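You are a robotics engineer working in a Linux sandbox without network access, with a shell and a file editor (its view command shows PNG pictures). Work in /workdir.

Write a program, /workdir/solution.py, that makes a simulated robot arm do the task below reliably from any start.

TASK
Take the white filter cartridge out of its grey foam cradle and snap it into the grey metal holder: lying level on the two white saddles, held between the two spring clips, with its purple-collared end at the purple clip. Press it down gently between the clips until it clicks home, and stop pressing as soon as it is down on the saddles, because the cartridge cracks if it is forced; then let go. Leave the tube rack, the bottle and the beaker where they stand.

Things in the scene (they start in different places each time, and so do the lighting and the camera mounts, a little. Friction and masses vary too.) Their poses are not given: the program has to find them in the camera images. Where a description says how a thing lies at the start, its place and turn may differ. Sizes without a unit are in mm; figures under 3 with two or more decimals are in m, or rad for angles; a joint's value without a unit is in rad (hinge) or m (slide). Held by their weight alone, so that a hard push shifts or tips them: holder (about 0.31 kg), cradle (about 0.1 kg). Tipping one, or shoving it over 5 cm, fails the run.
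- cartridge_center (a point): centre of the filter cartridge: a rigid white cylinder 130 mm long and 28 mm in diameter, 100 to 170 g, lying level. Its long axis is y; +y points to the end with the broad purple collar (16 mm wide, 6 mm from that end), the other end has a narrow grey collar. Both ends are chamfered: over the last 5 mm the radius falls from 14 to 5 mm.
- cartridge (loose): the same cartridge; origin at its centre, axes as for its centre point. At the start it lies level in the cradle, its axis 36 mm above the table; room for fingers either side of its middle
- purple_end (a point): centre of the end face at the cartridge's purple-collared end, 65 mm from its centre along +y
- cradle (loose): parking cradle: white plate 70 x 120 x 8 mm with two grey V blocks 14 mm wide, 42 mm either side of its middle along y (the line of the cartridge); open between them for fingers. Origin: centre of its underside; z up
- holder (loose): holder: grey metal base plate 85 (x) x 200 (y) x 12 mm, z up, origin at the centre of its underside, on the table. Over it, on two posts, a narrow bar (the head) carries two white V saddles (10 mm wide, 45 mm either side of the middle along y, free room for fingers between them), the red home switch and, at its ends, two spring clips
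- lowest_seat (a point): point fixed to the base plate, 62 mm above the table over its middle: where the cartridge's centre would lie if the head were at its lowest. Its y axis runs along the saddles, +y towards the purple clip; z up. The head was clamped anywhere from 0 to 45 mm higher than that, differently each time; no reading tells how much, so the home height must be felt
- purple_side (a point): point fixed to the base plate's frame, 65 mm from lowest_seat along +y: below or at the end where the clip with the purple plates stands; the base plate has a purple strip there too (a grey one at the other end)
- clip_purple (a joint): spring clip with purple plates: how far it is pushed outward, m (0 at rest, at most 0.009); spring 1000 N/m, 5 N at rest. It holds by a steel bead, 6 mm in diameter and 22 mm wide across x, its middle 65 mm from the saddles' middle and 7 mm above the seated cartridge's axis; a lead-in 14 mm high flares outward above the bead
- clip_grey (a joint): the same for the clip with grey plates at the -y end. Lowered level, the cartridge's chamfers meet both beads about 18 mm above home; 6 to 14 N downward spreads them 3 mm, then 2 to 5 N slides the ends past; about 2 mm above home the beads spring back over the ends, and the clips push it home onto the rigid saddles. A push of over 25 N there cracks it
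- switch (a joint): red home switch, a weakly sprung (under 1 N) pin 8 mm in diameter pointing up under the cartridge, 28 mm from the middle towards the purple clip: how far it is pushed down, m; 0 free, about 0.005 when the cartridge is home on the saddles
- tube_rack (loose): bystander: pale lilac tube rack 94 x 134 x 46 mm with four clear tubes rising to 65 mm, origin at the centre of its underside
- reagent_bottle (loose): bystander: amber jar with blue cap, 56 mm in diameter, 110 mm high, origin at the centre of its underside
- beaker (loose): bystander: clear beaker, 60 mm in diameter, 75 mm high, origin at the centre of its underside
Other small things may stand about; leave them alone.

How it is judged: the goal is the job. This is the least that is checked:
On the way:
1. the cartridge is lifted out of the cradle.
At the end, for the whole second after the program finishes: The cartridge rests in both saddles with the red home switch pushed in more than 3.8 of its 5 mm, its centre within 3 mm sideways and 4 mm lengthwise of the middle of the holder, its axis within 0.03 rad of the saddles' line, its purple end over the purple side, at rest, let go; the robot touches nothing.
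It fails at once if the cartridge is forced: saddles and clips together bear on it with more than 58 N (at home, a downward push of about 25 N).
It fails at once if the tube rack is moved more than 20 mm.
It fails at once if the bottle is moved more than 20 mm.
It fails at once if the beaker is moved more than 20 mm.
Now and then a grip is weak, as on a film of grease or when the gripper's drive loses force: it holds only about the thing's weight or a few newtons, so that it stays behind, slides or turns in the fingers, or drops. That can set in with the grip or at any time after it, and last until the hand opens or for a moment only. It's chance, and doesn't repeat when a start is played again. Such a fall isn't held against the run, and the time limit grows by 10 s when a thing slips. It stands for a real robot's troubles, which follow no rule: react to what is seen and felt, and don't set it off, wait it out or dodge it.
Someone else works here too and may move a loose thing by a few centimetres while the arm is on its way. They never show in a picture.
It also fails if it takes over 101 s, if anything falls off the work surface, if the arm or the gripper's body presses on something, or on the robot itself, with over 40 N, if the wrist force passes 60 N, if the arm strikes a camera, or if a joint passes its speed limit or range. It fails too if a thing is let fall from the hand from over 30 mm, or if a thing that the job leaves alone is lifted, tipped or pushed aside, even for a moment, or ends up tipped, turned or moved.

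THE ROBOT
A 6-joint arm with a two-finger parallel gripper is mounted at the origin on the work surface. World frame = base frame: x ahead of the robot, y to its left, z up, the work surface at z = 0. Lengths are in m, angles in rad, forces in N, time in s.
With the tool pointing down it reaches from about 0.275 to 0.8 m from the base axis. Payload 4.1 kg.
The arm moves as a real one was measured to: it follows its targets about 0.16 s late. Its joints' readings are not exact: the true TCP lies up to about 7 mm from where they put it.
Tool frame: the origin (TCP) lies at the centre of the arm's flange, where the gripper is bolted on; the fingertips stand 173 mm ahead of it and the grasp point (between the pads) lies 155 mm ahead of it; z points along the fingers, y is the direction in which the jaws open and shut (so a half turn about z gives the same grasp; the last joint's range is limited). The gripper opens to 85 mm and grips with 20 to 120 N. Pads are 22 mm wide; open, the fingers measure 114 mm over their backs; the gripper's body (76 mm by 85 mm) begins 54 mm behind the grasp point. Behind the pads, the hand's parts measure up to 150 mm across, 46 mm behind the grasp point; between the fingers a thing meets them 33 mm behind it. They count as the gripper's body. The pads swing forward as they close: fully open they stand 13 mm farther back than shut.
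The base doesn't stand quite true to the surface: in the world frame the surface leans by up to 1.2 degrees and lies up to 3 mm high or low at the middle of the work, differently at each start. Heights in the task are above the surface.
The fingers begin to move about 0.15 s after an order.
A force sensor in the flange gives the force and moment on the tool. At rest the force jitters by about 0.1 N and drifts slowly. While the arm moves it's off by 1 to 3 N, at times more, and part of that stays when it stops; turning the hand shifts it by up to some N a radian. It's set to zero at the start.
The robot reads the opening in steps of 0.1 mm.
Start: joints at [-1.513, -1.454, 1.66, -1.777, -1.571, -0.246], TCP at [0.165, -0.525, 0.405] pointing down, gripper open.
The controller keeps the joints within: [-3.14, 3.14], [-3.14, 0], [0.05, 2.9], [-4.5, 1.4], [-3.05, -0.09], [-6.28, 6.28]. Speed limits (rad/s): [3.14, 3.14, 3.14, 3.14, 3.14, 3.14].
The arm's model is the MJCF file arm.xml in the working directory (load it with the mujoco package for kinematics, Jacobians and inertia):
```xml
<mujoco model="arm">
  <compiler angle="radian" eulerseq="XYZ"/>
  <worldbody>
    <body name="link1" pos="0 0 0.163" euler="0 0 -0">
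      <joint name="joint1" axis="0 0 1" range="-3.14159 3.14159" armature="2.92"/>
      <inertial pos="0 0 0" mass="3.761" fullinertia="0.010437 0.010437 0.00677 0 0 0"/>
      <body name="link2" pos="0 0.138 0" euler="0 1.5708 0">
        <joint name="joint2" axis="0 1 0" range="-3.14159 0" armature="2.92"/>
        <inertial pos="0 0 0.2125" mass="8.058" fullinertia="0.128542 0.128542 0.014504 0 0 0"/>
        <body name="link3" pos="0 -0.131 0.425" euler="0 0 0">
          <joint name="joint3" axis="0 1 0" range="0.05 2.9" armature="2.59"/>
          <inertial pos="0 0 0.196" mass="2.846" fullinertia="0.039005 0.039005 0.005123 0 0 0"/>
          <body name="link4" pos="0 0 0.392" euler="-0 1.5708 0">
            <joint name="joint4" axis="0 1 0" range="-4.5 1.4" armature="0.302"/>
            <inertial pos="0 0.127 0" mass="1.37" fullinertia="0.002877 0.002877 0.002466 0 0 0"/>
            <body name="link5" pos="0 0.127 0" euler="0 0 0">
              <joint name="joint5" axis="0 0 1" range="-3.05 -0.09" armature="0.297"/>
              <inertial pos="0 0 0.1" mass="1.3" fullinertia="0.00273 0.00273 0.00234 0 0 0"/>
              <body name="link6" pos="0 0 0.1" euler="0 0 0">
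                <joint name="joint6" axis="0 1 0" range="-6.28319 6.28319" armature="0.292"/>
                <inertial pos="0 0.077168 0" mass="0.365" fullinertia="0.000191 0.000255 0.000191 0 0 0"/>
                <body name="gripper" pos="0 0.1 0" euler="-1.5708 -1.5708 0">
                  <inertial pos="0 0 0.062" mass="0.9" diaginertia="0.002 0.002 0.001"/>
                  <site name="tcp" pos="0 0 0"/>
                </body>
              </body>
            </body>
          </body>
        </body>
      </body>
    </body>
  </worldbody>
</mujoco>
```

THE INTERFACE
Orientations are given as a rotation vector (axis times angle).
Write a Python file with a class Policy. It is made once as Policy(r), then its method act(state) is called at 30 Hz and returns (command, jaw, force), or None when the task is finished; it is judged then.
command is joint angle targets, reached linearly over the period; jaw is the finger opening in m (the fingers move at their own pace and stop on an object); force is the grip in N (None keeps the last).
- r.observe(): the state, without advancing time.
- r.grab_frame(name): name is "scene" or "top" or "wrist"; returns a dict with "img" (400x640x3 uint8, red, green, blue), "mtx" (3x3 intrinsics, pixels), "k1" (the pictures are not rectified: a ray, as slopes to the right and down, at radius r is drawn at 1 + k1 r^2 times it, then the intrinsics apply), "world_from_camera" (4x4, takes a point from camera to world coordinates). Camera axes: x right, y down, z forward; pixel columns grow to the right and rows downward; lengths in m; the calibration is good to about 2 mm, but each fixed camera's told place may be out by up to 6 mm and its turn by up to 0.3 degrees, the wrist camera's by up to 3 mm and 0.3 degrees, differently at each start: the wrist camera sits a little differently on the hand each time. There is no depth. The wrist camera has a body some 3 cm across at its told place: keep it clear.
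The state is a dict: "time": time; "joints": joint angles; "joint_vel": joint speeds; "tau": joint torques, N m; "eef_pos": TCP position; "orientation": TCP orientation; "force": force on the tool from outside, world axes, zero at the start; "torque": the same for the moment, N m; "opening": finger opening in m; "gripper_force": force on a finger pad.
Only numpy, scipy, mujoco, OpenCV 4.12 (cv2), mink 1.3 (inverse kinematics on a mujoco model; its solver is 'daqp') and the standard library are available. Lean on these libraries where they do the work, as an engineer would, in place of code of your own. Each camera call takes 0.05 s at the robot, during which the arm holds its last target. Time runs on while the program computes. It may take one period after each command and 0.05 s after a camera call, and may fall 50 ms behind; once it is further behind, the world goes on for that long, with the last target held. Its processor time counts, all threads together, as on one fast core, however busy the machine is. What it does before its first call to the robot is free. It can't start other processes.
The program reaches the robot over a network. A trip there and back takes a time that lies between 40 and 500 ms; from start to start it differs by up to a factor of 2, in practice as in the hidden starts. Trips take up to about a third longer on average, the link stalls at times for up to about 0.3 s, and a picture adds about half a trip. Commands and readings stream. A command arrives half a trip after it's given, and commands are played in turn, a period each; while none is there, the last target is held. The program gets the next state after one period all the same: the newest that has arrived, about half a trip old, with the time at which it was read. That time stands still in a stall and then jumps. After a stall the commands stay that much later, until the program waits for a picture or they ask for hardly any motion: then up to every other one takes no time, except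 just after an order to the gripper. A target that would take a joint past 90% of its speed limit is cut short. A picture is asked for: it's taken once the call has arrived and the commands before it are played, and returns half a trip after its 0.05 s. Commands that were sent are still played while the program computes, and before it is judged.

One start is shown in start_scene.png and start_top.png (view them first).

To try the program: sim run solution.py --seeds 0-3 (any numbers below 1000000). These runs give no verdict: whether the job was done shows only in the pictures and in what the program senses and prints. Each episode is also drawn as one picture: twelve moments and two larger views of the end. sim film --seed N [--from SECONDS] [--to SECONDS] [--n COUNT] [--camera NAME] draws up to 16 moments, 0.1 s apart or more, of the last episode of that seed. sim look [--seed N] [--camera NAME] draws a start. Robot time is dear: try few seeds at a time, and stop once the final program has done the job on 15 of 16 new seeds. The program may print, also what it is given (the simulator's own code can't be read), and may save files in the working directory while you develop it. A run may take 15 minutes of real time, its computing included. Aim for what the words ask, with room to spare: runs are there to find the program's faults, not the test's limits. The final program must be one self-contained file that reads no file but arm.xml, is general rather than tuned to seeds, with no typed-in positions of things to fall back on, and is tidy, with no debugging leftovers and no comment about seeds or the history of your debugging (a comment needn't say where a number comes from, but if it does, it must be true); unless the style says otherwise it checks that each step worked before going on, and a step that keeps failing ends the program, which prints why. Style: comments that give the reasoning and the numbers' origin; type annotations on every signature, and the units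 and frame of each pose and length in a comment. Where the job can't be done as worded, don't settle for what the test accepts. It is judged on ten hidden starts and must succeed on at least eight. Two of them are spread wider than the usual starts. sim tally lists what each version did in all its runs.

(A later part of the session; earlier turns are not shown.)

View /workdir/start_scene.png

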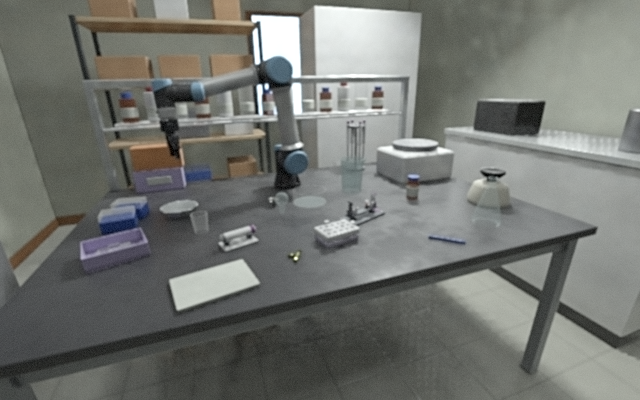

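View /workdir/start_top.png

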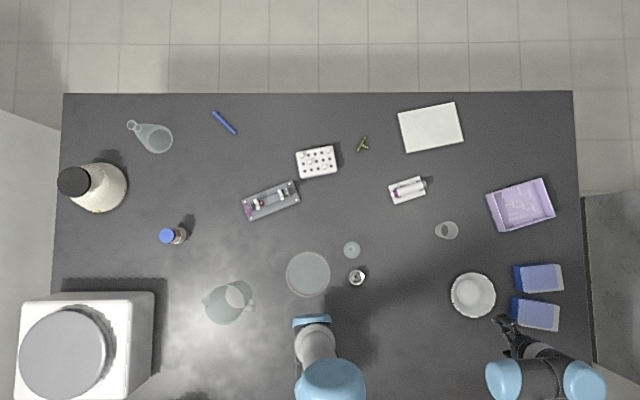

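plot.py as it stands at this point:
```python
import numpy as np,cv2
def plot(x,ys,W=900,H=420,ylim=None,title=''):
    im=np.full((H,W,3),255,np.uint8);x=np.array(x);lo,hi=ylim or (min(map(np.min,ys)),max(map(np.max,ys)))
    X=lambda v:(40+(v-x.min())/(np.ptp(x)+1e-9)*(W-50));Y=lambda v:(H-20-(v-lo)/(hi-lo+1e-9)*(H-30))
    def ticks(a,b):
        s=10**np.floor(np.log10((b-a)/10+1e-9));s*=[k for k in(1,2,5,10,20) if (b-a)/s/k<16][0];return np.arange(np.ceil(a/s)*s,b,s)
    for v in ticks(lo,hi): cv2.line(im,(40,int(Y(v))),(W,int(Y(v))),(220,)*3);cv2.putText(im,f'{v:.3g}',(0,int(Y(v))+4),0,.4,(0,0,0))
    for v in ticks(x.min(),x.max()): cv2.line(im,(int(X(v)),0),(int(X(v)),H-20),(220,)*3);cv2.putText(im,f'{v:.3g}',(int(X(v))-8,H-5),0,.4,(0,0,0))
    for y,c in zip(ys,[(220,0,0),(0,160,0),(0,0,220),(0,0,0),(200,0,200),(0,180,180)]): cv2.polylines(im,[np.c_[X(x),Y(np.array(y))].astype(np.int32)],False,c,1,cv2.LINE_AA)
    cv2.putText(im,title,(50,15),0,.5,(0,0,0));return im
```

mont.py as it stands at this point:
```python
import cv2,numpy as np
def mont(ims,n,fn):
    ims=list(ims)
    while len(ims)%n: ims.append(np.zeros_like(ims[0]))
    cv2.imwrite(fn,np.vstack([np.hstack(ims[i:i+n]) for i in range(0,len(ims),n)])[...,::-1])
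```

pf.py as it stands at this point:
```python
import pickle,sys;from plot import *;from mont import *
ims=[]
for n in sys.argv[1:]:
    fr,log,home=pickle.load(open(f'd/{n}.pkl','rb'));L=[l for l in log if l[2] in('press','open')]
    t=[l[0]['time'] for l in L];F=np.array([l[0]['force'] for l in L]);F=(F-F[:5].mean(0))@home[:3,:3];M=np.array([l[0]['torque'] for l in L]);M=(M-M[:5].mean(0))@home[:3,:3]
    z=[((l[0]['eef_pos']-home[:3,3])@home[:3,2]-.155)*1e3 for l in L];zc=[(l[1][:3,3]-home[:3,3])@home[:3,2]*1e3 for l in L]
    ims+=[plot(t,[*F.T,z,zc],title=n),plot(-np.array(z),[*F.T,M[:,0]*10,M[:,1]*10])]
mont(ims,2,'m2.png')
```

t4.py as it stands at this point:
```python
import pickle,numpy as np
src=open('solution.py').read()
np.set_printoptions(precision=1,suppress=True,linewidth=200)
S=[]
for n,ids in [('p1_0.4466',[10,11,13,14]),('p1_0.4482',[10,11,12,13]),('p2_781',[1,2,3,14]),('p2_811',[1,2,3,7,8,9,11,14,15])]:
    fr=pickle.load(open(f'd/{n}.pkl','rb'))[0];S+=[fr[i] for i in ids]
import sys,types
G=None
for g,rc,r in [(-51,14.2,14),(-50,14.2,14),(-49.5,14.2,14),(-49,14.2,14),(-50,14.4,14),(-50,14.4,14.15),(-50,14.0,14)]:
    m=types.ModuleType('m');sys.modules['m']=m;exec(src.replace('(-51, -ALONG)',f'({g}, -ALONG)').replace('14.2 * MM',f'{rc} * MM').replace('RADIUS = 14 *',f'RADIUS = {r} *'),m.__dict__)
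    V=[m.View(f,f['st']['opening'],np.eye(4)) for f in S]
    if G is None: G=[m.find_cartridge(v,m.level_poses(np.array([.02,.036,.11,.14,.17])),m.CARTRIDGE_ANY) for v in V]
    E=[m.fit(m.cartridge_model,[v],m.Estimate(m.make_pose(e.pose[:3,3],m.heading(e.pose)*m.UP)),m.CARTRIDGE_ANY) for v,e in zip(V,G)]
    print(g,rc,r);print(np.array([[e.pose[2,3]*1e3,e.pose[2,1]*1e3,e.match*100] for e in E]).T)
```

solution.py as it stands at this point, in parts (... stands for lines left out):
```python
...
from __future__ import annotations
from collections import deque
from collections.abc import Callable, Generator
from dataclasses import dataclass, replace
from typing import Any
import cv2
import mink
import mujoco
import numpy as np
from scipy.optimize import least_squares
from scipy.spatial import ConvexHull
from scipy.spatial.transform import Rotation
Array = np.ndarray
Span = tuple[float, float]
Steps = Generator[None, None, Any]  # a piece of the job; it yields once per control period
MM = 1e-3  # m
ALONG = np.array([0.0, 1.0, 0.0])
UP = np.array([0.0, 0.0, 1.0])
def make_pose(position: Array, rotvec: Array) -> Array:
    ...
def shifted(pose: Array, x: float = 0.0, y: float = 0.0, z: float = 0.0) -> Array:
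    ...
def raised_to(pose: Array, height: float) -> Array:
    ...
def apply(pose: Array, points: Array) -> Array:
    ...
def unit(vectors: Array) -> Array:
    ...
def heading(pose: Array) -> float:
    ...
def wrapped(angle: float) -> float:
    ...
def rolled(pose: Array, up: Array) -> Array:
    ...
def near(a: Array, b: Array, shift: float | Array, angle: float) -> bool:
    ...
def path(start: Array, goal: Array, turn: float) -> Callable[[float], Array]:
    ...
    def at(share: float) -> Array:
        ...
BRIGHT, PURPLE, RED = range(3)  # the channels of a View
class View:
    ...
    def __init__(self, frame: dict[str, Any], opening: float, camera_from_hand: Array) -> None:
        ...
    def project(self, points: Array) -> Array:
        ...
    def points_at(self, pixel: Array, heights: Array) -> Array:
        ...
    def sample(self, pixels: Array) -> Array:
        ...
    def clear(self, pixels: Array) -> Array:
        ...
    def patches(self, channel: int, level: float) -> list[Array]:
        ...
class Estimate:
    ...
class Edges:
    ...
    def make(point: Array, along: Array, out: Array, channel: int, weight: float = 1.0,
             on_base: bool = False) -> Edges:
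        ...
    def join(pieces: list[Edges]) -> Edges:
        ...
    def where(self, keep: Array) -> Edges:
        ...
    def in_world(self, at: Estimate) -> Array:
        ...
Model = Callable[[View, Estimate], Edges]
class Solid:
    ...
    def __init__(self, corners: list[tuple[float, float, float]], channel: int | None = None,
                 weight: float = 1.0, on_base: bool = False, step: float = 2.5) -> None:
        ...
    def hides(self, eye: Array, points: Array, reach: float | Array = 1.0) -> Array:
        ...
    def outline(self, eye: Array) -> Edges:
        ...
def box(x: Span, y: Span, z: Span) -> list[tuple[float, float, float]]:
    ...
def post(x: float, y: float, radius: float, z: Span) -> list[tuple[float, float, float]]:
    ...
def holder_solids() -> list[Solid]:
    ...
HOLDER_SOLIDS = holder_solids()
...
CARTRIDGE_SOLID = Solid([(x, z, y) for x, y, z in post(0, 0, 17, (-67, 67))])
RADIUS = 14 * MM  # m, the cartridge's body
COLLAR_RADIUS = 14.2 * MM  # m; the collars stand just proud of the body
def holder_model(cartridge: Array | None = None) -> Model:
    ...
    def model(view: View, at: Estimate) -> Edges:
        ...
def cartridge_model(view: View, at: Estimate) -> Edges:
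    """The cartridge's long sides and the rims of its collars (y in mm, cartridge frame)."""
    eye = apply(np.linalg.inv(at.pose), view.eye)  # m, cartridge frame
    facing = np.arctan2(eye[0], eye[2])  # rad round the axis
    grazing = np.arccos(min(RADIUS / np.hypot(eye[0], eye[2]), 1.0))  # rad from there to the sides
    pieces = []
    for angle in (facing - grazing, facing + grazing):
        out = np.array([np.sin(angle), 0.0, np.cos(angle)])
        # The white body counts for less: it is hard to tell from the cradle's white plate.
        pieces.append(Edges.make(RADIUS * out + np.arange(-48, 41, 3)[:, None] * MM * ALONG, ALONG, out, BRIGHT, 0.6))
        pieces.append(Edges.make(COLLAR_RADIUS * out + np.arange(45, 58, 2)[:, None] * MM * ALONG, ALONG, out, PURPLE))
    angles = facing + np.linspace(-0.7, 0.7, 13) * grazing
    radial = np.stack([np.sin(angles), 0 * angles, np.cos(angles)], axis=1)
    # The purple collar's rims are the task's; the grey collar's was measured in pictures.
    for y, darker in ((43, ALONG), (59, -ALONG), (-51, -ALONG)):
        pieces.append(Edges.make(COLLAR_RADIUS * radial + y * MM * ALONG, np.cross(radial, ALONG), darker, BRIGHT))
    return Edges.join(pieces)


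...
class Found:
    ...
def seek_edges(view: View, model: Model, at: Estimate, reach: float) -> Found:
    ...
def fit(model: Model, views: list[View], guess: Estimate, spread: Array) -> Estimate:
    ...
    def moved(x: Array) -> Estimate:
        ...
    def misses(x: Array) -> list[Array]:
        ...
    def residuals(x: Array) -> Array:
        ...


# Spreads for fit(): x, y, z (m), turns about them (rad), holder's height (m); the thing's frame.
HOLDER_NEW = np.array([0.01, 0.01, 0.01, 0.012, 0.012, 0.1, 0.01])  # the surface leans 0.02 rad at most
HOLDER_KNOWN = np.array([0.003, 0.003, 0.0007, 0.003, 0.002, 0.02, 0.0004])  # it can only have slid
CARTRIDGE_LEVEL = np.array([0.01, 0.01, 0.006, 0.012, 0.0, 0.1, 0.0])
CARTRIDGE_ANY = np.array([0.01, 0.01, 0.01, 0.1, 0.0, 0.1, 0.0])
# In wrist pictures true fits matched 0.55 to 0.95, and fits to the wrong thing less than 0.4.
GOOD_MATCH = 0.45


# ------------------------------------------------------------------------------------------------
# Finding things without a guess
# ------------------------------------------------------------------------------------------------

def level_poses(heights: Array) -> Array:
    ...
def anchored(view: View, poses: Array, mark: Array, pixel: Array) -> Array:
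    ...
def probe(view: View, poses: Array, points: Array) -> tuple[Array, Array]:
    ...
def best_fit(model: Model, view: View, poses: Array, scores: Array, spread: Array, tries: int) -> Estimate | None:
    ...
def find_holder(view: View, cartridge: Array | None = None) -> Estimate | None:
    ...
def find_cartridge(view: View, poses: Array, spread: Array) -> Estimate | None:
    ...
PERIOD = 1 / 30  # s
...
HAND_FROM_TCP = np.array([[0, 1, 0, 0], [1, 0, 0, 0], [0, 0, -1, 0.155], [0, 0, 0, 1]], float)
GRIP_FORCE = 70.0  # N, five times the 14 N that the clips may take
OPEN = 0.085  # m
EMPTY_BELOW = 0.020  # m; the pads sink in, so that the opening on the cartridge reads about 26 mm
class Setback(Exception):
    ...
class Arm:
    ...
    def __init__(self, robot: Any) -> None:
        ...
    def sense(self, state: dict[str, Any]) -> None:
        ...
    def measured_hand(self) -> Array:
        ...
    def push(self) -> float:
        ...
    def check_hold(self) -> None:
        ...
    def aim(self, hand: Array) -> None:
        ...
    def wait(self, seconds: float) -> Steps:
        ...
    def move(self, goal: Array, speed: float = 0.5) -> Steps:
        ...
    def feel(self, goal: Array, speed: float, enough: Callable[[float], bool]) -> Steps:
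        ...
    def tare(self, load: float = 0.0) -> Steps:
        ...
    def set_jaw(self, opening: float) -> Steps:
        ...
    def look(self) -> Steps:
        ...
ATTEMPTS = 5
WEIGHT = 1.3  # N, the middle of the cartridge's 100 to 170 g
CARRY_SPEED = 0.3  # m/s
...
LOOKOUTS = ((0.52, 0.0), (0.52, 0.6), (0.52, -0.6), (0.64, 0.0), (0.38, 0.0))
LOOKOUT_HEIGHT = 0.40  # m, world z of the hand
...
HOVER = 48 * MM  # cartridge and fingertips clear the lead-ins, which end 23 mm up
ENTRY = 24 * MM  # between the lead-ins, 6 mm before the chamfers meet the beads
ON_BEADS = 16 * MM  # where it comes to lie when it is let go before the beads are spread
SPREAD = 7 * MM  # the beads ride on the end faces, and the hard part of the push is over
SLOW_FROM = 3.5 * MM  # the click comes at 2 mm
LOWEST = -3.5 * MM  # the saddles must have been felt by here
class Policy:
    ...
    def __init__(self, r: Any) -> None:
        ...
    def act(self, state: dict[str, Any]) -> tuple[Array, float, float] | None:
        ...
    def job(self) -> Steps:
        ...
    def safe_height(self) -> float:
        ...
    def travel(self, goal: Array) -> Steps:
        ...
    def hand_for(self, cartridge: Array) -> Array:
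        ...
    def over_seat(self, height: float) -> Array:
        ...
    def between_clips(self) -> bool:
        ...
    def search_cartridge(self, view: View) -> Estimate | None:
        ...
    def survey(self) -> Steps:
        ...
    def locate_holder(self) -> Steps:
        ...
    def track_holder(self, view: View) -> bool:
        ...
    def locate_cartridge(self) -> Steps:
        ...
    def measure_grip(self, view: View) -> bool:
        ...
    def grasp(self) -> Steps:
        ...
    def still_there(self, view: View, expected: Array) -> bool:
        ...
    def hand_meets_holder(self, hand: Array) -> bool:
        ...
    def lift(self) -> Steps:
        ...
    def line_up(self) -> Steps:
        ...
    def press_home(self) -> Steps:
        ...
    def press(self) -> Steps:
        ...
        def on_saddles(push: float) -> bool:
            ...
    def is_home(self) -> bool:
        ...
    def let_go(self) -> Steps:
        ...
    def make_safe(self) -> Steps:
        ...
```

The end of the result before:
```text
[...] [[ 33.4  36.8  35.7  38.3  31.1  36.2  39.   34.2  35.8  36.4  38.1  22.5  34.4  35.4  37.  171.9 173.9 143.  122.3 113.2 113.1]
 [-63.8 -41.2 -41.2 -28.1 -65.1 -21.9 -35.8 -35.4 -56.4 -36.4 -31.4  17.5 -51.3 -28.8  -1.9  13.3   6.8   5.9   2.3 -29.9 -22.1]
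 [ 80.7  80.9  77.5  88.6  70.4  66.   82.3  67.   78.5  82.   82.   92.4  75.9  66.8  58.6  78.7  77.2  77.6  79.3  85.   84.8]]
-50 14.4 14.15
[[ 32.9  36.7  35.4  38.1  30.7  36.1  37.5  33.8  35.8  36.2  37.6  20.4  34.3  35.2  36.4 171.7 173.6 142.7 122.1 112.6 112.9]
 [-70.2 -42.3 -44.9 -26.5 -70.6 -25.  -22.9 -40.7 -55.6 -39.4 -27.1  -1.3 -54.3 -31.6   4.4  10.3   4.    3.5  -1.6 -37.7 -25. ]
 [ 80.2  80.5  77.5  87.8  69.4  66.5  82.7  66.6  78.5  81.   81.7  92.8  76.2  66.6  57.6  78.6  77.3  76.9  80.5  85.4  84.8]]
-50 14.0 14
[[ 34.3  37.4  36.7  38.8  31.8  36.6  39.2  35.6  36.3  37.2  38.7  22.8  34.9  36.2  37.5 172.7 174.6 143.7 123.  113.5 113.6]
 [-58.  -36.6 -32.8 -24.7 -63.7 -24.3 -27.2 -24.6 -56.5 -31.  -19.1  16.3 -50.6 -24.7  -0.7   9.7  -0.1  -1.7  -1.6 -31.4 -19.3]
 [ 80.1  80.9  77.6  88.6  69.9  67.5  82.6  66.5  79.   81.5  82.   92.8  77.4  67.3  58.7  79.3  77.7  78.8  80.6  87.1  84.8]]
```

```bash
cd /workdir; cat > t5.py <<'E'
import pickle,numpy as np
from solution import *
np.set_printoptions(precision=2,suppress=True,linewidth=200)
# per-feature signed misses (px, + = seen further out) with multi-view pose and pitch pinned by the holder's tilt
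HE={0:np.array([-1.5,-2.37,-.88,-1.53,.11,8.53]),1:np.array([1.3,-1.42,-.56,.83,-.78,4.61])};UPS={0:[-.004,-.013,1],1:[.0108,.003,1]}
sets=[(0,[('p1_0.4466',i) for i in(10,11,12,13,14)]+[('p2_781',1),('p2_781',2)]),(1,[('p1_0.4482',i) for i in(10,11,12,13,14)]+[('p2_811',i) for i in(1,2,3)]),(1,[('p2_811',14),('p2_811',15)])]
for s,L in sets:
    V=[]
    for n,i in L:
        f=dict(pickle.load(open(f'd/{n}.pkl','rb'))[0][i]);f['world_from_camera']=f['world_from_camera']@make_pose(HE[s][:3]*MM,HE[s][3:]*MM);V.append(View(f,f['st']['opening'],np.eye(4)))
    e=find_cartridge(V[1],level_poses(np.array([.036,.11])),CARTRIDGE_ANY)
    e=fit(cartridge_model,V,e,CARTRIDGE_ANY);print('free',e.pose[:3,3]*1e3,e.pose[2,1]*1e3,e.match)
    P=e.pose.copy();u=unit(np.array(UPS[s]));P[:3,1]=unit(P[:3,1]-u*(u@P[:3,1]));P=rolled(P,u)
    e=fit(cartridge_model,V,Estimate(P),np.array([.01,.01,.01,.001,0,.1,0]));print('pinned',e.pose[:3,3]*1e3,e.pose[2,1]*1e3)
    for v in V:
        f=seek_edges(v,cartridge_model,e,2);m=np.sum((f.pixel-v.project(f.edges.in_world(e)))*f.normal,1);y=np.round(f.edges.point[:,1]*1e3);rim=abs(f.edges.out[:,1])>.9
        o=lambda k:np.median(m[k]) if k.sum()>2 else np.nan
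        L_=f.edges.out[:,0]<0
        print(round(np.linalg.norm(v.eye-e.pose[:3,3]),2),np.array([o(rim&(y==43)),o(rim&(y==59)),o(rim&(y==-51)),o(~rim&(f.edges.channel==1)&L_),o(~rim&(f.edges.channel==1)&~L_),o(~rim&(f.edges.channel==0)&L_),o(~rim&(f.edges.channel==0)&~L_)]))
E
OMP_NUM_THREADS=1 python t5.py
```

```text
free [ 522.69 -239.87   38.45] 11.068694774684408 0.48090983500963524
pinned [ 522.8  -239.85   38.2 ] -1.1250131172836106
0.29 [-0.62  1.21  0.05 -0.67 -0.65 -0.01 -0.34]
0.18 [ 0.62  0.18 -1.04 -1.26 -0.04 -0.63  0.24]
0.2 [ 0.94 -0.23 -2.08   nan  0.05 -0.65  0.45]
0.19 [-0.14  0.76 -0.09 -1.01 -0.19 -0.17  0.  ]
0.2 [ 0.04  0.66 -1.34   nan -1.73  1.42 -1.65]
0.23 [-0.1   0.72 -0.5  -0.91 -0.58 -0.47 -0.5 ]
0.18 [ 0.28  0.32 -0.48 -1.24 -0.18 -0.67  0.13]
free [537.44 131.73  37.72] 22.383914083072167 0.521033102854414
pinned [537.6  131.59  38.  ] 7.547196011400286
0.29 [-0.14  0.51 -0.72 -1.35 -0.44 -1.03 -0.97]
0.18 [ 0.27  0.16 -1.22 -0.99 -1.34 -1.57 -1.59]
0.21 [ 0.6   0.01   nan   nan  0.12 -0.37  0.98]
0.2 [-0.12  0.47 -0.85 -1.29 -0.51 -0.75 -1.42]
0.19 [ 0.5   0.06 -1.98  0.39   nan   nan -0.67]
0.23 [ 0.17  0.63 -1.14 -0.63 -1.52 -1.65 -0.95]
0.18 [ 0.01  0.25 -0.9  -0.9  -0.92 -1.1  -1.71]
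0.15 [-0.05  0.2    nan -0.89 -1.   -0.78 -1.8 ]
free [ 571.49 -170.    114.68] 5.391999030385467 0.7014674060800102
pinned [ 571.5  -170.06  114.58] 1.1110168327003884
0.18 [ 0.03  0.46 -0.15 -0.79 -1.55 -0.31  0.  ]
0.2 [ 0.41  0.22 -1.67 -0.1    nan  0.41 -0.08]
```

```bash
cd /workdir; python - <<'E'
s=open('solution.py').read()
s=s.replace('''    pieces = []
    for angle in (facing - grazing''','''    # Blur eats into the dark collar. Measured in pictures: 0.7 px at its sides, 0.3 px at its rims.
    px = np.linalg.norm(eye - 51 * MM * ALONG) / view.mtx[0, 0]  # m that a pixel covers there
    pieces = []
    for angle in (facing - grazing''')
s=s.replace('''        pieces.append(Edges.make(RADIUS * out + np.arange(-48, 41, 3)[:, None] * MM * ALONG, ALONG, out, BRIGHT, 0.6))
        pieces.append(Edges.make(COLLAR_RADIUS * out + np.arange(45, 58, 2)[:, None] * MM * ALONG, ALONG, out, PURPLE))
''','''        body = RADIUS * out + np.arange(-48, 41, 3)[:, None] * MM * ALONG
        collar = (COLLAR_RADIUS - 0.7 * px) * out + np.arange(45, 58, 2)[:, None] * MM * ALONG
        pieces += [Edges.make(body, ALONG, out, BRIGHT, 0.6), Edges.make(collar, ALONG, out, PURPLE)]
''')
s=s.replace('''((43, ALONG), (59, -ALONG), (-51, -ALONG)):
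        pieces.append(Edges.make(COLLAR_RADIUS * radial + y * MM * ALONG,''','''((43 * MM + 0.3 * px, ALONG), (59 * MM - 0.3 * px, -ALONG), (-51 * MM, -ALONG)):
        pieces.append(Edges.make(COLLAR_RADIUS * radial + y * ALONG,''')
s=s.replace('''matched 0.55 to 0.95, and fits to the wrong thing less than 0.4.
GOOD_MATCH = 0.45''','''matched 0.59 to 0.93, and fits to the wrong thing 0.41 at the most.
GOOD_MATCH = 0.48''')
open('solution.py','w').write(s)
t=open('t4.py').read()
t=t.replace("[(-51,14.2,14),(-50,14.2,14),(-49.5,14.2,14),(-49,14.2,14),(-50,14.4,14),(-50,14.4,14.15),(-50,14.0,14)]","[(-51,14.2,14),(-50.5,14.2,14),(-51,14.4,14)]").replace("'(-51, -ALONG)',f'({g}, -ALONG)'","'(-51 * MM',f'({g} * MM'")
open('t4.py','w').write(t)
E
OMP_NUM_THREADS=1 python t4.py
cat > devtail.py <<'E'

# ---- development logging
import pickle as _pk, traceback as _tb
def _rel(a,b):
    d=np.linalg.inv(a)@b; return np.round(np.r_[d[:3,3],Rotation.from_matrix(d[:3,:3]).as_rotvec()]*1e3,1).tolist()
_P=Policy
class _R:
    def __init__(s,r): s.r=r; s.fr=[]
    def observe(s): return s.r.observe()
    def grab_frame(s,n):
        f=s.r.grab_frame(n); g=dict(f); g['st']=s.r.observe(); g['tag']=s.p.where() if hasattr(s,'p') else 'init'; s.fr.append(g); return f
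class Policy(_P):
    def __init__(s,r):
        s.R=_R(r); _P.__init__(s,s.R); s.R.p=s; s.log=[]; s.tag=''; s.notes=[]
    def where(s): return s.tag
    def stack(s):
        g=s.steps;o=[]
        while g is not None: o.append(g.gi_code.co_name); g=g.gi_yieldfrom
        return '/'.join(o[1:])
    def note(s,*a): s.notes.append(f"{s.arm.state['time']:.1f} {s.tag} "+' '.join(map(str,a)))
    def measure_grip(s,v):
        r=_P.measure_grip(s,v); s.note('grip',_rel(np.eye(4),s.grip),round(s.cartridge.match,2),'SLIP' if r else ''); return r
    def track_holder(s,v):
        o=s.holder; r=_P.track_holder(s,v); s.note('holder',r,_rel(o.pose,s.holder.pose),round(s.holder.match,2),'cart',_rel(s.holder.pose,s.cartridge.pose),round(s.cartridge.match,2)); return r
    def still_there(s,v,e):
        r=_P.still_there(s,v,e); s.note('still',r,_rel(e,s.cartridge.pose),round(s.cartridge.match,2)); return r
    def search_cartridge(s,v):
        e=_P.search_cartridge(s,v); s.note('search',e and (_rel(np.eye(4),e.pose),round(e.match,2)),'holder',s.holder and (_rel(np.eye(4),s.holder.pose),round(s.holder.height*1e3),round(s.holder.match,2))); return e
    def act(s,st):
        try: o=_P.act(s,st)
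        except Exception: _tb.print_exc(); o=None
        if o is None or (st['time']>99 and not hasattr(s,'sv')):
            s.sv=1; n=f"r{int(s.R.fr[0]['img'].sum())%100000}"; print('saved',n)
            _pk.dump((s.R.fr,s.log,s.notes),open(f'/workdir/d/{n}.pkl','wb'))
            if VERBOSE: print('\n'.join(s.notes))
            if o is None: return None
        s.tag=s.stack()
        s.log.append((st,s.arm.hand.copy(),s.tag,s.arm.push(),s.arm.zero.copy(),s.holder and s.holder.pose,s.grip.copy()))
        return inject(s,o)
def inject(s,o): return o
VERBOSE=True
E
cat > pf.py <<'E'
import pickle,sys;from plot import *;from mont import *;from solution import *
ims=[]
for n in sys.argv[1:]:
    fr,log,_=pickle.load(open(f'd/{n}.pkl','rb'));L=[l for l in log if l[2].startswith(('press','let_go/set'))]
    t=[l[0]['time'] for l in L];F=np.array([(l[0]['force']-l[4])@l[5][:3,:3] for l in L])
    z=[(np.linalg.inv(l[5])@make_pose(l[0]['eef_pos'],l[0]['orientation'])@np.linalg.inv(HAND_FROM_TCP)@l[6])[2,3]*1e3 for l in L]
    ims+=[plot(t,[*F.T,z],W=640,H=330,title=n,ylim=(-9,25))]
mont(ims,3 if len(ims)>2 else 2,'m2.png')
E
cat solution.py devtail.py > dev.py; sim run dev.py --seeds 0-2
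```

```text
-51 14.2 14
[[ 36.3  37.1  38.   37.3  33.8  36.7  39.9  36.9  36.8  37.9  39.1  24.4  35.3  37.1  38.2 173.4 175.3 144.4 123.7 114.1 113.4]
 [  7.1   5.1   7.4  15.   -5.5  13.2  -0.2  10.    2.1   6.2  -8.5  52.    2.5  13.4  11.8  19.3  10.2   6.9   7.1  -1.3  23.9]
 [ 80.6  81.2  76.3  88.8  69.9  67.6  82.   66.5  78.1  80.4  81.8  92.7  77.8  66.7  58.8  79.2  77.8  78.2  80.5  86.4  84.8]]
-50.5 14.2 14
[[ 37.   37.6  38.3  38.   34.3  37.1  39.9  37.2  37.3  38.1  39.1  24.6  35.9  37.4  38.2 173.4 175.3 144.4 123.7 114.3 113.9]
 [ -1.1  -1.2   1.2   8.4 -13.4   7.3  -0.2   4.9  -6.   -0.4  -8.5  44.3  -4.8   7.3  11.8  19.3  10.2   6.9   7.1  -8.   15. ]
 [ 80.7  81.2  76.7  88.8  69.9  67.5  82.   66.1  78.6  80.7  81.8  92.8  77.4  66.6  58.8  79.2  77.8  78.2  80.5  86.7  84.8]]
-51 14.4 14
[[ 35.9  36.7  37.4  37.1  32.7  36.3  39.9  36.1  36.1  37.4  38.9  23.9  34.8  36.4  37.9 173.1 174.9 144.1 123.4 113.9 113.2]
 [  3.3   1.9   3.1  11.  -14.9  11.4  -4.    3.9  -4.7   3.6 -14.6  49.4  -1.8   7.9   9.8  19.6  13.    9.4   6.8  -0.6  24.3]
 [ 80.6  81.2  76.3  89.2  69.9  67.6  81.7  66.5  78.1  80.5  82.   92.8  77.8  66.6  58.7  79.8  77.8  77.5  79.8  84.6  84.8]]
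seed 0: ran (37.89 s, 0.44 s of it while the program computed)
  peaks (forces smoothed over 0.04 s; joint_speed as a share of its limit): {'wrist_N': 7.76, 'joint_speed': 0.6}
  printed:
    Done: the cartridge is home in the holder.
    saved r39911
    3.2 survey/look/wait search ([522.9, -243.0, 32.8, 0.3, 0.2, 1379.5], 0.91) holder ([551.2, 115.1, 86.8, 8.8, -3.3, -235.5], 77, 0.85)
    8.2 locate_cartridge/look/wait search ([525.2, -239.0, 36.1, 1.2, 1.0, 1393.9], 0.81) holder ([554.2, 113.1, 87.6, 12.7, -1.3, -237.2], 79, 0.93)
    9.4 locate_cartridge/look/wait search ([526.0, -238.9, 36.6, 0.1, 0.1, 1393.9], 0.81) holder ([554.2, 113.1, 87.6, 12.7, -1.3, -237.2], 79, 0.93)
    10.9 grasp/look/wait still True [0.6, 0.1, 0.4, -0.6, -0.0, 0.3] 0.74
    12.6 grasp/look/wait still True [0.9, 0.4, 0.7, -1.1, -0.0, 1.5] 0.73
    14.1 grasp/look/wait grip [2.2, 0.3, 0.6, -4.8, -0.0, 1.4] 0.89 
    15.4 lift/look/wait grip [2.1, 0.4, 0.6, -1.6, -0.0, 0.3] 0.8 
    19.3 line_up/look/wait grip [2.2, 0.3, 0.7, -4.9, -0.0, 2.3] 0.87 
    19.3 line_up/look/wait holder True [0.3, -1.0, 0.1, 2.3, 0.3, -0.6] 0.74 cart [-0.4, 1.0, 48.1, -5.7, 0.3, 2.6] 0.87
    21.5 line_up/look/wait grip [2.2, 0.2, 0.8, -12.5, -0.0, 1.8] 0.9 
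    21.5 line_up/look/wait holder True [0.1, -0.3, 0.1, 2.4, 0.2, 0.4] 0.76 cart [-0.2, 0.1, 24.2, -10.3, 0.3, -0.8] 0.9
    27.2 press_home/press/look/wait grip [2.2, 0.3, 0.9, -9.7, -0.0, 2.4] 0.9 
    27.2 press_home/press/look/wait holder True [-0.1, -0.1, -0.2, -0.8, 0.0, 0.7] 0.68 cart [0.2, 0.2, 7.5, 3.6, -0.3, -0.2] 0.9
    34.4 press_home/press/look/wait grip [2.2, 0.3, 0.9, -3.3, -0.0, 2.9] 0.89 
    34.4 press_home/press/look/wait holder True [0.1, -0.1, -0.0, -2.4, 0.3, 0.8] 0.73 cart [-0.0, 0.2, -1.3, 8.9, -0.8, -0.3] 0.89
    36.4 let_go/look/wait holder True [-0.2, 0.2, 0.2, -1.5, 0.2, -0.6] 0.84 cart [0.1, -0.0, -2.4, 17.9, -1.0, 1.3] 0.91
seed 1: ran (34.75 s, 0.54 s of it while the program computed)
  peaks (forces smoothed over 0.04 s; joint_speed as a share of its limit): {'wrist_N': 7.19, 'joint_speed': 0.59}
  printed:
    Done: the cartridge is home in the holder.
    saved r95044
    3.0 survey/look/wait search ([535.3, 135.5, 33.4, -3.5, -2.1, 938.0], 0.7) holder ([571.1, -166.8, 97.3, 2.2, 9.7, 369.1], 95, 0.85)
    7.9 locate_cartridge/look/wait search ([538.1, 129.5, 35.4, 2.1, 0.9, 933.8], 0.69) holder ([569.9, -172.1, 97.5, -1.3, 10.4, 368.9], 94, 0.88)
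    9.1 locate_cartridge/look/wait search ([539.2, 129.4, 34.8, -1.3, -0.5, 934.3], 0.66) holder ([569.9, -172.1, 97.5, -1.3, 10.4, 368.9], 94, 0.88)
    10.5 grasp/look/wait still True [0.1, -0.1, 0.6, 0.1, 0.0, -1.3] 0.66
    12.1 grasp/look/wait still True [0.0, 0.2, 1.3, 0.9, 0.0, -2.0] 0.59
    13.5 grasp/look/wait grip [-1.0, 0.1, 2.0, -12.5, 0.0, -2.1] 0.76 
    14.8 lift/look/wait grip [-1.1, 0.1, 2.2, -14.6, 0.0, -3.7] 0.68 
    18.1 line_up/look/wait grip [-0.9, 0.3, 2.0, -3.3, 0.0, -1.0] 0.77 
    18.1 line_up/look/wait holder True [0.4, -0.2, 0.1, 1.4, 0.0, -0.4] 0.67 cart [-0.2, 0.6, 47.6, 10.1, 0.2, 3.3] 0.77
    20.2 line_up/look/wait grip [-0.9, 0.2, 1.9, -9.8, 0.0, -0.9] 0.81 
    20.2 line_up/look/wait holder True [0.0, -0.2, 0.0, 2.1, 0.1, 0.6] 0.68 cart [-0.1, 0.2, 24.0, -8.2, 0.1, -0.4] 0.81
    25.7 press_home/press/look/wait grip [-0.9, 0.3, 2.0, -4.1, -0.0, 0.0] 0.82 
    25.7 press_home/press/look/wait holder True [0.0, -0.5, 0.0, -0.1, 0.4, -0.0] 0.65 cart [0.1, 0.6, 7.1, 5.6, -0.5, 0.9] 0.82
    31.5 press_home/press/look/wait grip [-0.9, 0.5, 1.9, 2.5, -0.0, -0.3] 0.82 
    31.5 press_home/press/look/wait holder True [0.1, 0.0, 0.1, -2.8, 0.4, 0.3] 0.74 cart [0.0, 0.0, -0.3, 8.8, -0.9, -0.6] 0.82
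    33.3 let_go/look/wait holder True [0.0, -0.0, 0.3, -1.7, 0.3, -0.3] 0.76 cart [0.0, -0.0, -1.6, 16.8, -1.2, 1.0] 0.89
seed 2: ran (80.6 s, 1.4 s of it while the program computed)
  peaks (forces smoothed over 0.04 s; joint_speed as a share of its limit): {'wrist_N': 13.54, 'joint_speed': 0.52}; upsets: ['holder was moved 19 mm at 4.8 s']
  printed:
    Attempt 1, at 34.1 s: the cartridge is not home after it was let go.
    Attempt 2, at 45.4 s: the cartridge is not home after it was let go.
    Attempt 3, at 56.7 s: the cartridge is not home after it was let go.
    Attempt 4, at 67.9 s: the cartridge is not home after it was let go.
    Attempt 5, at 79.1 s: the cartridge is not home after it was let go.
    Stopped: the job failed 5 times, for the reasons above.
    saved r96667
    3.0 survey/look/wait search ([615.1, -136.9, 28.9, -0.4, -0.1, 580.1], 0.92) holder ([510.8, 183.5, 106.2, 10.5, -11.1, -188.9], 103, 0.79)
    7.3 locate_cartridge/look/wait search ([618.1, -135.6, 32.5, 2.4, 0.7, 579.0], 0.79) holder ([531.0, 172.7, 107.8, 17.5, -10.9, -190.9], 104, 0.9)
    8.7 locate_cartridge/look/wait search ([618.9, -136.1, 32.3, 1.3, 0.2, 579.7], 0.8) holder ([531.0, 172.7, 107.8, 17.5, -10.9, -190.9], 104, 0.9)
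    10.2 grasp/look/wait still True [-0.4, 0.0, 0.8, 1.7, 0.0, 1.4] 0.71
    11.9 grasp/look/wait still True [-0.5, 0.3, 1.9, 0.0, 0.0, 3.3] 0.71
    13.3 grasp/look/wait grip [1.5, 0.3, 1.7, -1.5, -0.0, 0.4] 0.8 
    14.5 lift/look/wait grip [1.5, 0.5, 1.8, 3.9, 0.0, 0.1] 0.68 
    18.2 line_up/look/wait grip [1.7, -0.1, 1.6, -18.8, -0.0, 2.8] 0.88 
    18.2 line_up/look/wait holder True [0.2, -0.6, -0.0, 2.2, -0.1, 1.3] 0.74 cart [0.1, -0.1, 47.7, -25.0, 0.4, 2.1] 0.88
    20.5 line_up/look/wait grip [1.7, -0.2, 1.6, -23.1, -0.0, 2.7] 0.9 
    20.5 line_up/look/wait holder True [-0.0, -0.4, -0.1, 2.4, -0.0, 0.2] 0.77 cart [-0.1, 0.4, 24.4, -7.3, 0.4, -0.3] 0.9
    26.0 press_home/press/look/wait grip [1.7, -0.3, 1.8, -25.8, -0.0, 2.6] 0.9 
    26.0 press_home/press/look/wait holder True [-0.3, -0.1, -0.2, -0.8, -0.1, -0.6] 0.67 cart [0.4, 0.0, 7.6, -1.9, -0.2, 0.5] 0.9
    32.2 press_home/press/look/wait grip [1.7, -0.1, 1.8, -35.4, -0.1, 2.9] 0.9 
    32.2 press_home/press/look/wait holder True [-0.1, 0.8, -0.1, -1.9, -0.3, -1.1] 0.77 cart [0.1, -0.6, -0.2, -7.6, -0.3, 1.5] 0.9
    34.1 let_go/look/wait holder True [0.3, 0.1, 0.2, -1.7, -0.2, 0.8] 0.81 cart [0.1, -0.6, -2.6, -0.3, -0.1, 0.6] 0.91
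    36.0 locate_cartridge/look/wait search ([531.0, 172.5, 104.9, 22.1, -3.5, -191.8], 0.92) holder ([531.0, 172.5, 107.6, 17.6, -11.6, -190.4], 104, 0.81)
    37.3 locate_cartridge/look/wait search ([531.0, 171.6, 104.0, 11.0, -1.2, -191.4], 0.93) holder ([531.0, 172.5, 107.6, 17.6, -11.6, -190.4], 104, 0.81)
    38.7 grasp/look/wait still True [0.0, -0.2, 0.1, -4.2, -0.0, 1.0] 0.91
    40.4 grasp/look/wait still True [-0.2, -0.3, 0.4, -1.8, -0.0, 1.2] 0.91
    41.9 grasp/look/wait grip [1.7, -0.5, 0.8, -21.0, -0.0, 0.9] 0.9 
    43.5 press_home/press/look/wait grip [1.7, -0.6, 1.1, -28.0, -0.0, 0.3] 0.9 
    43.5 press_home/press/look/wait holder True [0.4, 0.1, 0.0, -1.1, 0.0, -1.6] 0.78 cart [0.1, -0.5, -0.5, -9.0, -2.2, 0.9] 0.9
    45.4 let_go/look/wait holder True [0.3, 0.1, 0.1, -0.9, -0.2, 1.0] 0.82 cart [0.1, -0.7, -2.7, -0.9, -2.0, 0.7] 0.92
    47.3 locate_cartridge/look/wait search ([531.8, 172.6, 105.1, 21.4, -2.3, -191.9], 0.92) holder ([531.7, 172.6, 107.8, 15.6, -11.5, -191.0], 104, 0.82)
    48.6 locate_cartridge/look/wait search ([531.7, 171.7, 104.2, 10.6, -1.1, -191.3], 0.93) holder ([531.7, 172.6, 107.8, 15.6, -11.5, -191.0], 104, 0.82)
    49.9 grasp/look/wait still True [0.0, -0.2, 0.1, -3.4, 0.0, 0.7] 0.9
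    51.6 grasp/look/wait still True [-0.2, -0.3, 0.4, -1.7, -0.0, 0.8] 0.89
    53.0 grasp/look/wait grip [1.7, -0.5, 0.8, -20.0, -0.0, 0.3] 0.89 
    54.8 press_home/press/look/wait grip [1.7, -0.6, 1.1, -28.4, 0.0, -0.2] 0.9 
    54.8 press_home/press/look/wait holder True [0.5, 0.1, 0.0, -0.5, 0.1, -0.8] 0.78 cart [0.1, -0.5, -0.7, -9.5, -2.3, 0.3] 0.9
    56.7 let_go/look/wait holder True [0.2, 0.2, -0.0, -0.1, -0.1, 0.1] 0.83 cart [0.1, -0.7, -2.8, -1.4, -2.2, 0.6] 0.91
    58.6 locate_cartridge/look/wait search ([532.4, 172.8, 105.0, 21.9, -3.5, -192.3], 0.92) holder ([532.4, 172.8, 107.8, 15.1, -11.4, -191.8], 104, 0.83)
    59.9 locate_cartridge/look/wait search ([532.4, 171.9, 104.4, 13.2, -1.4, -192.2], 0.92) holder ([532.4, 172.8, 107.8, 15.1, -11.4, -191.8], 104, 0.83)
    61.1 grasp/look/wait still True [0.0, -0.2, 0.1, -3.4, -0.0, 1.5] 0.9
    62.8 grasp/look/wait still True [-0.2, -0.3, 0.4, -1.7, -0.0, 1.3] 0.9
    64.2 grasp/look/wait grip [1.7, -0.5, 0.8, -18.9, -0.0, 0.7] 0.89 
    65.9 press_home/press/look/wait grip [1.7, -0.6, 0.9, -23.3, 0.0, -0.2] 0.9 
    65.9 press_home/press/look/wait holder True [0.4, 0.0, 0.1, -0.4, 0.2, -0.7] 0.78 cart [0.1, -0.4, -0.9, -4.4, -2.2, 0.1] 0.9
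    67.9 let_go/look/wait holder True [0.2, 0.2, 0.0, -0.0, -0.1, 0.2] 0.82 cart [0.1, -0.6, -2.8, 2.6, -2.0, 0.8] 0.91
    69.8 locate_cartridge/look/wait search ([533.1, 173.0, 105.0, 22.0, -3.5, -192.9], 0.92) holder ([533.1, 173.0, 108.0, 14.7, -11.3, -192.3], 104, 0.82)
    71.2 locate_cartridge/look/wait search ([533.1, 172.0, 104.2, 10.5, -1.1, -192.6], 0.93) holder ([533.1, 173.0, 108.0, 14.7, -11.3, -192.3], 104, 0.82)
    72.4 grasp/look/wait still True [0.0, -0.2, 0.1, -4.0, 0.0, 1.1] 0.91
    74.0 grasp/look/wait still True [-0.2, -0.3, 0.3, -1.9, 0.0, 1.0] 0.9
    75.5 grasp/look/wait grip [1.7, -0.5, 0.8, -20.0, -0.0, 0.5] 0.89 
    77.2 press_home/press/look/wait grip [1.7, -0.6, 1.0, -27.4, -0.0, 0.4] 0.9 
    77.2 press_home/press/look/wait holder True [0.4, 0.1, 0.1, -0.2, 0.1, -1.1] 0.78 cart [0.1, -0.5, -0.9, -7.5, -2.2, 1.2] 0.9
    79.1 let_go/look/wait holder True [0.2, 0.2, -0.1, -0.0, -0.1, 0.7] 0.82 cart [0.1, -0.7, -2.9, -0.2, -2.1, 0.8] 0.91
seed 0 drawn, picture: /workdir/pics/film_9_0.png
seed 1 drawn, picture: /workdir/pics/film_9_1.png
seed 2 drawn, picture: /workdir/pics/film_9_2.png
3 run
```

```bash
cd /workdir; python pf.py r39911 r95044; cp m2.png m3.png; python - <<'E'
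import pickle;from plot import *;from mont import *;from solution import *
ims=[]
for n in ['r39911','r95044','r96667']:
    fr,log,_=pickle.load(open(f'd/{n}.pkl','rb'));L=[l for l in log if l[2].startswith(('press','let_go/set')) and l[0]['time']<36]
    t=[l[0]['time'] for l in L];F=np.array([(l[0]['force']-l[4])@l[5][:3,:3] for l in L])
    z=[(np.linalg.inv(l[5])@make_pose(l[0]['eef_pos'],l[0]['orientation'])@np.linalg.inv(HAND_FROM_TCP)@l[6])[2,3]*1e3 for l in L]
    ims+=[plot(t,[*F.T,z],title=n,ylim=(-9,25)),plot(-np.array(z),[*F.T])]
mont(ims,2,'m2.png')
E
```

View /workdir/m2.png

View /workdir/pics/film_9_0.png

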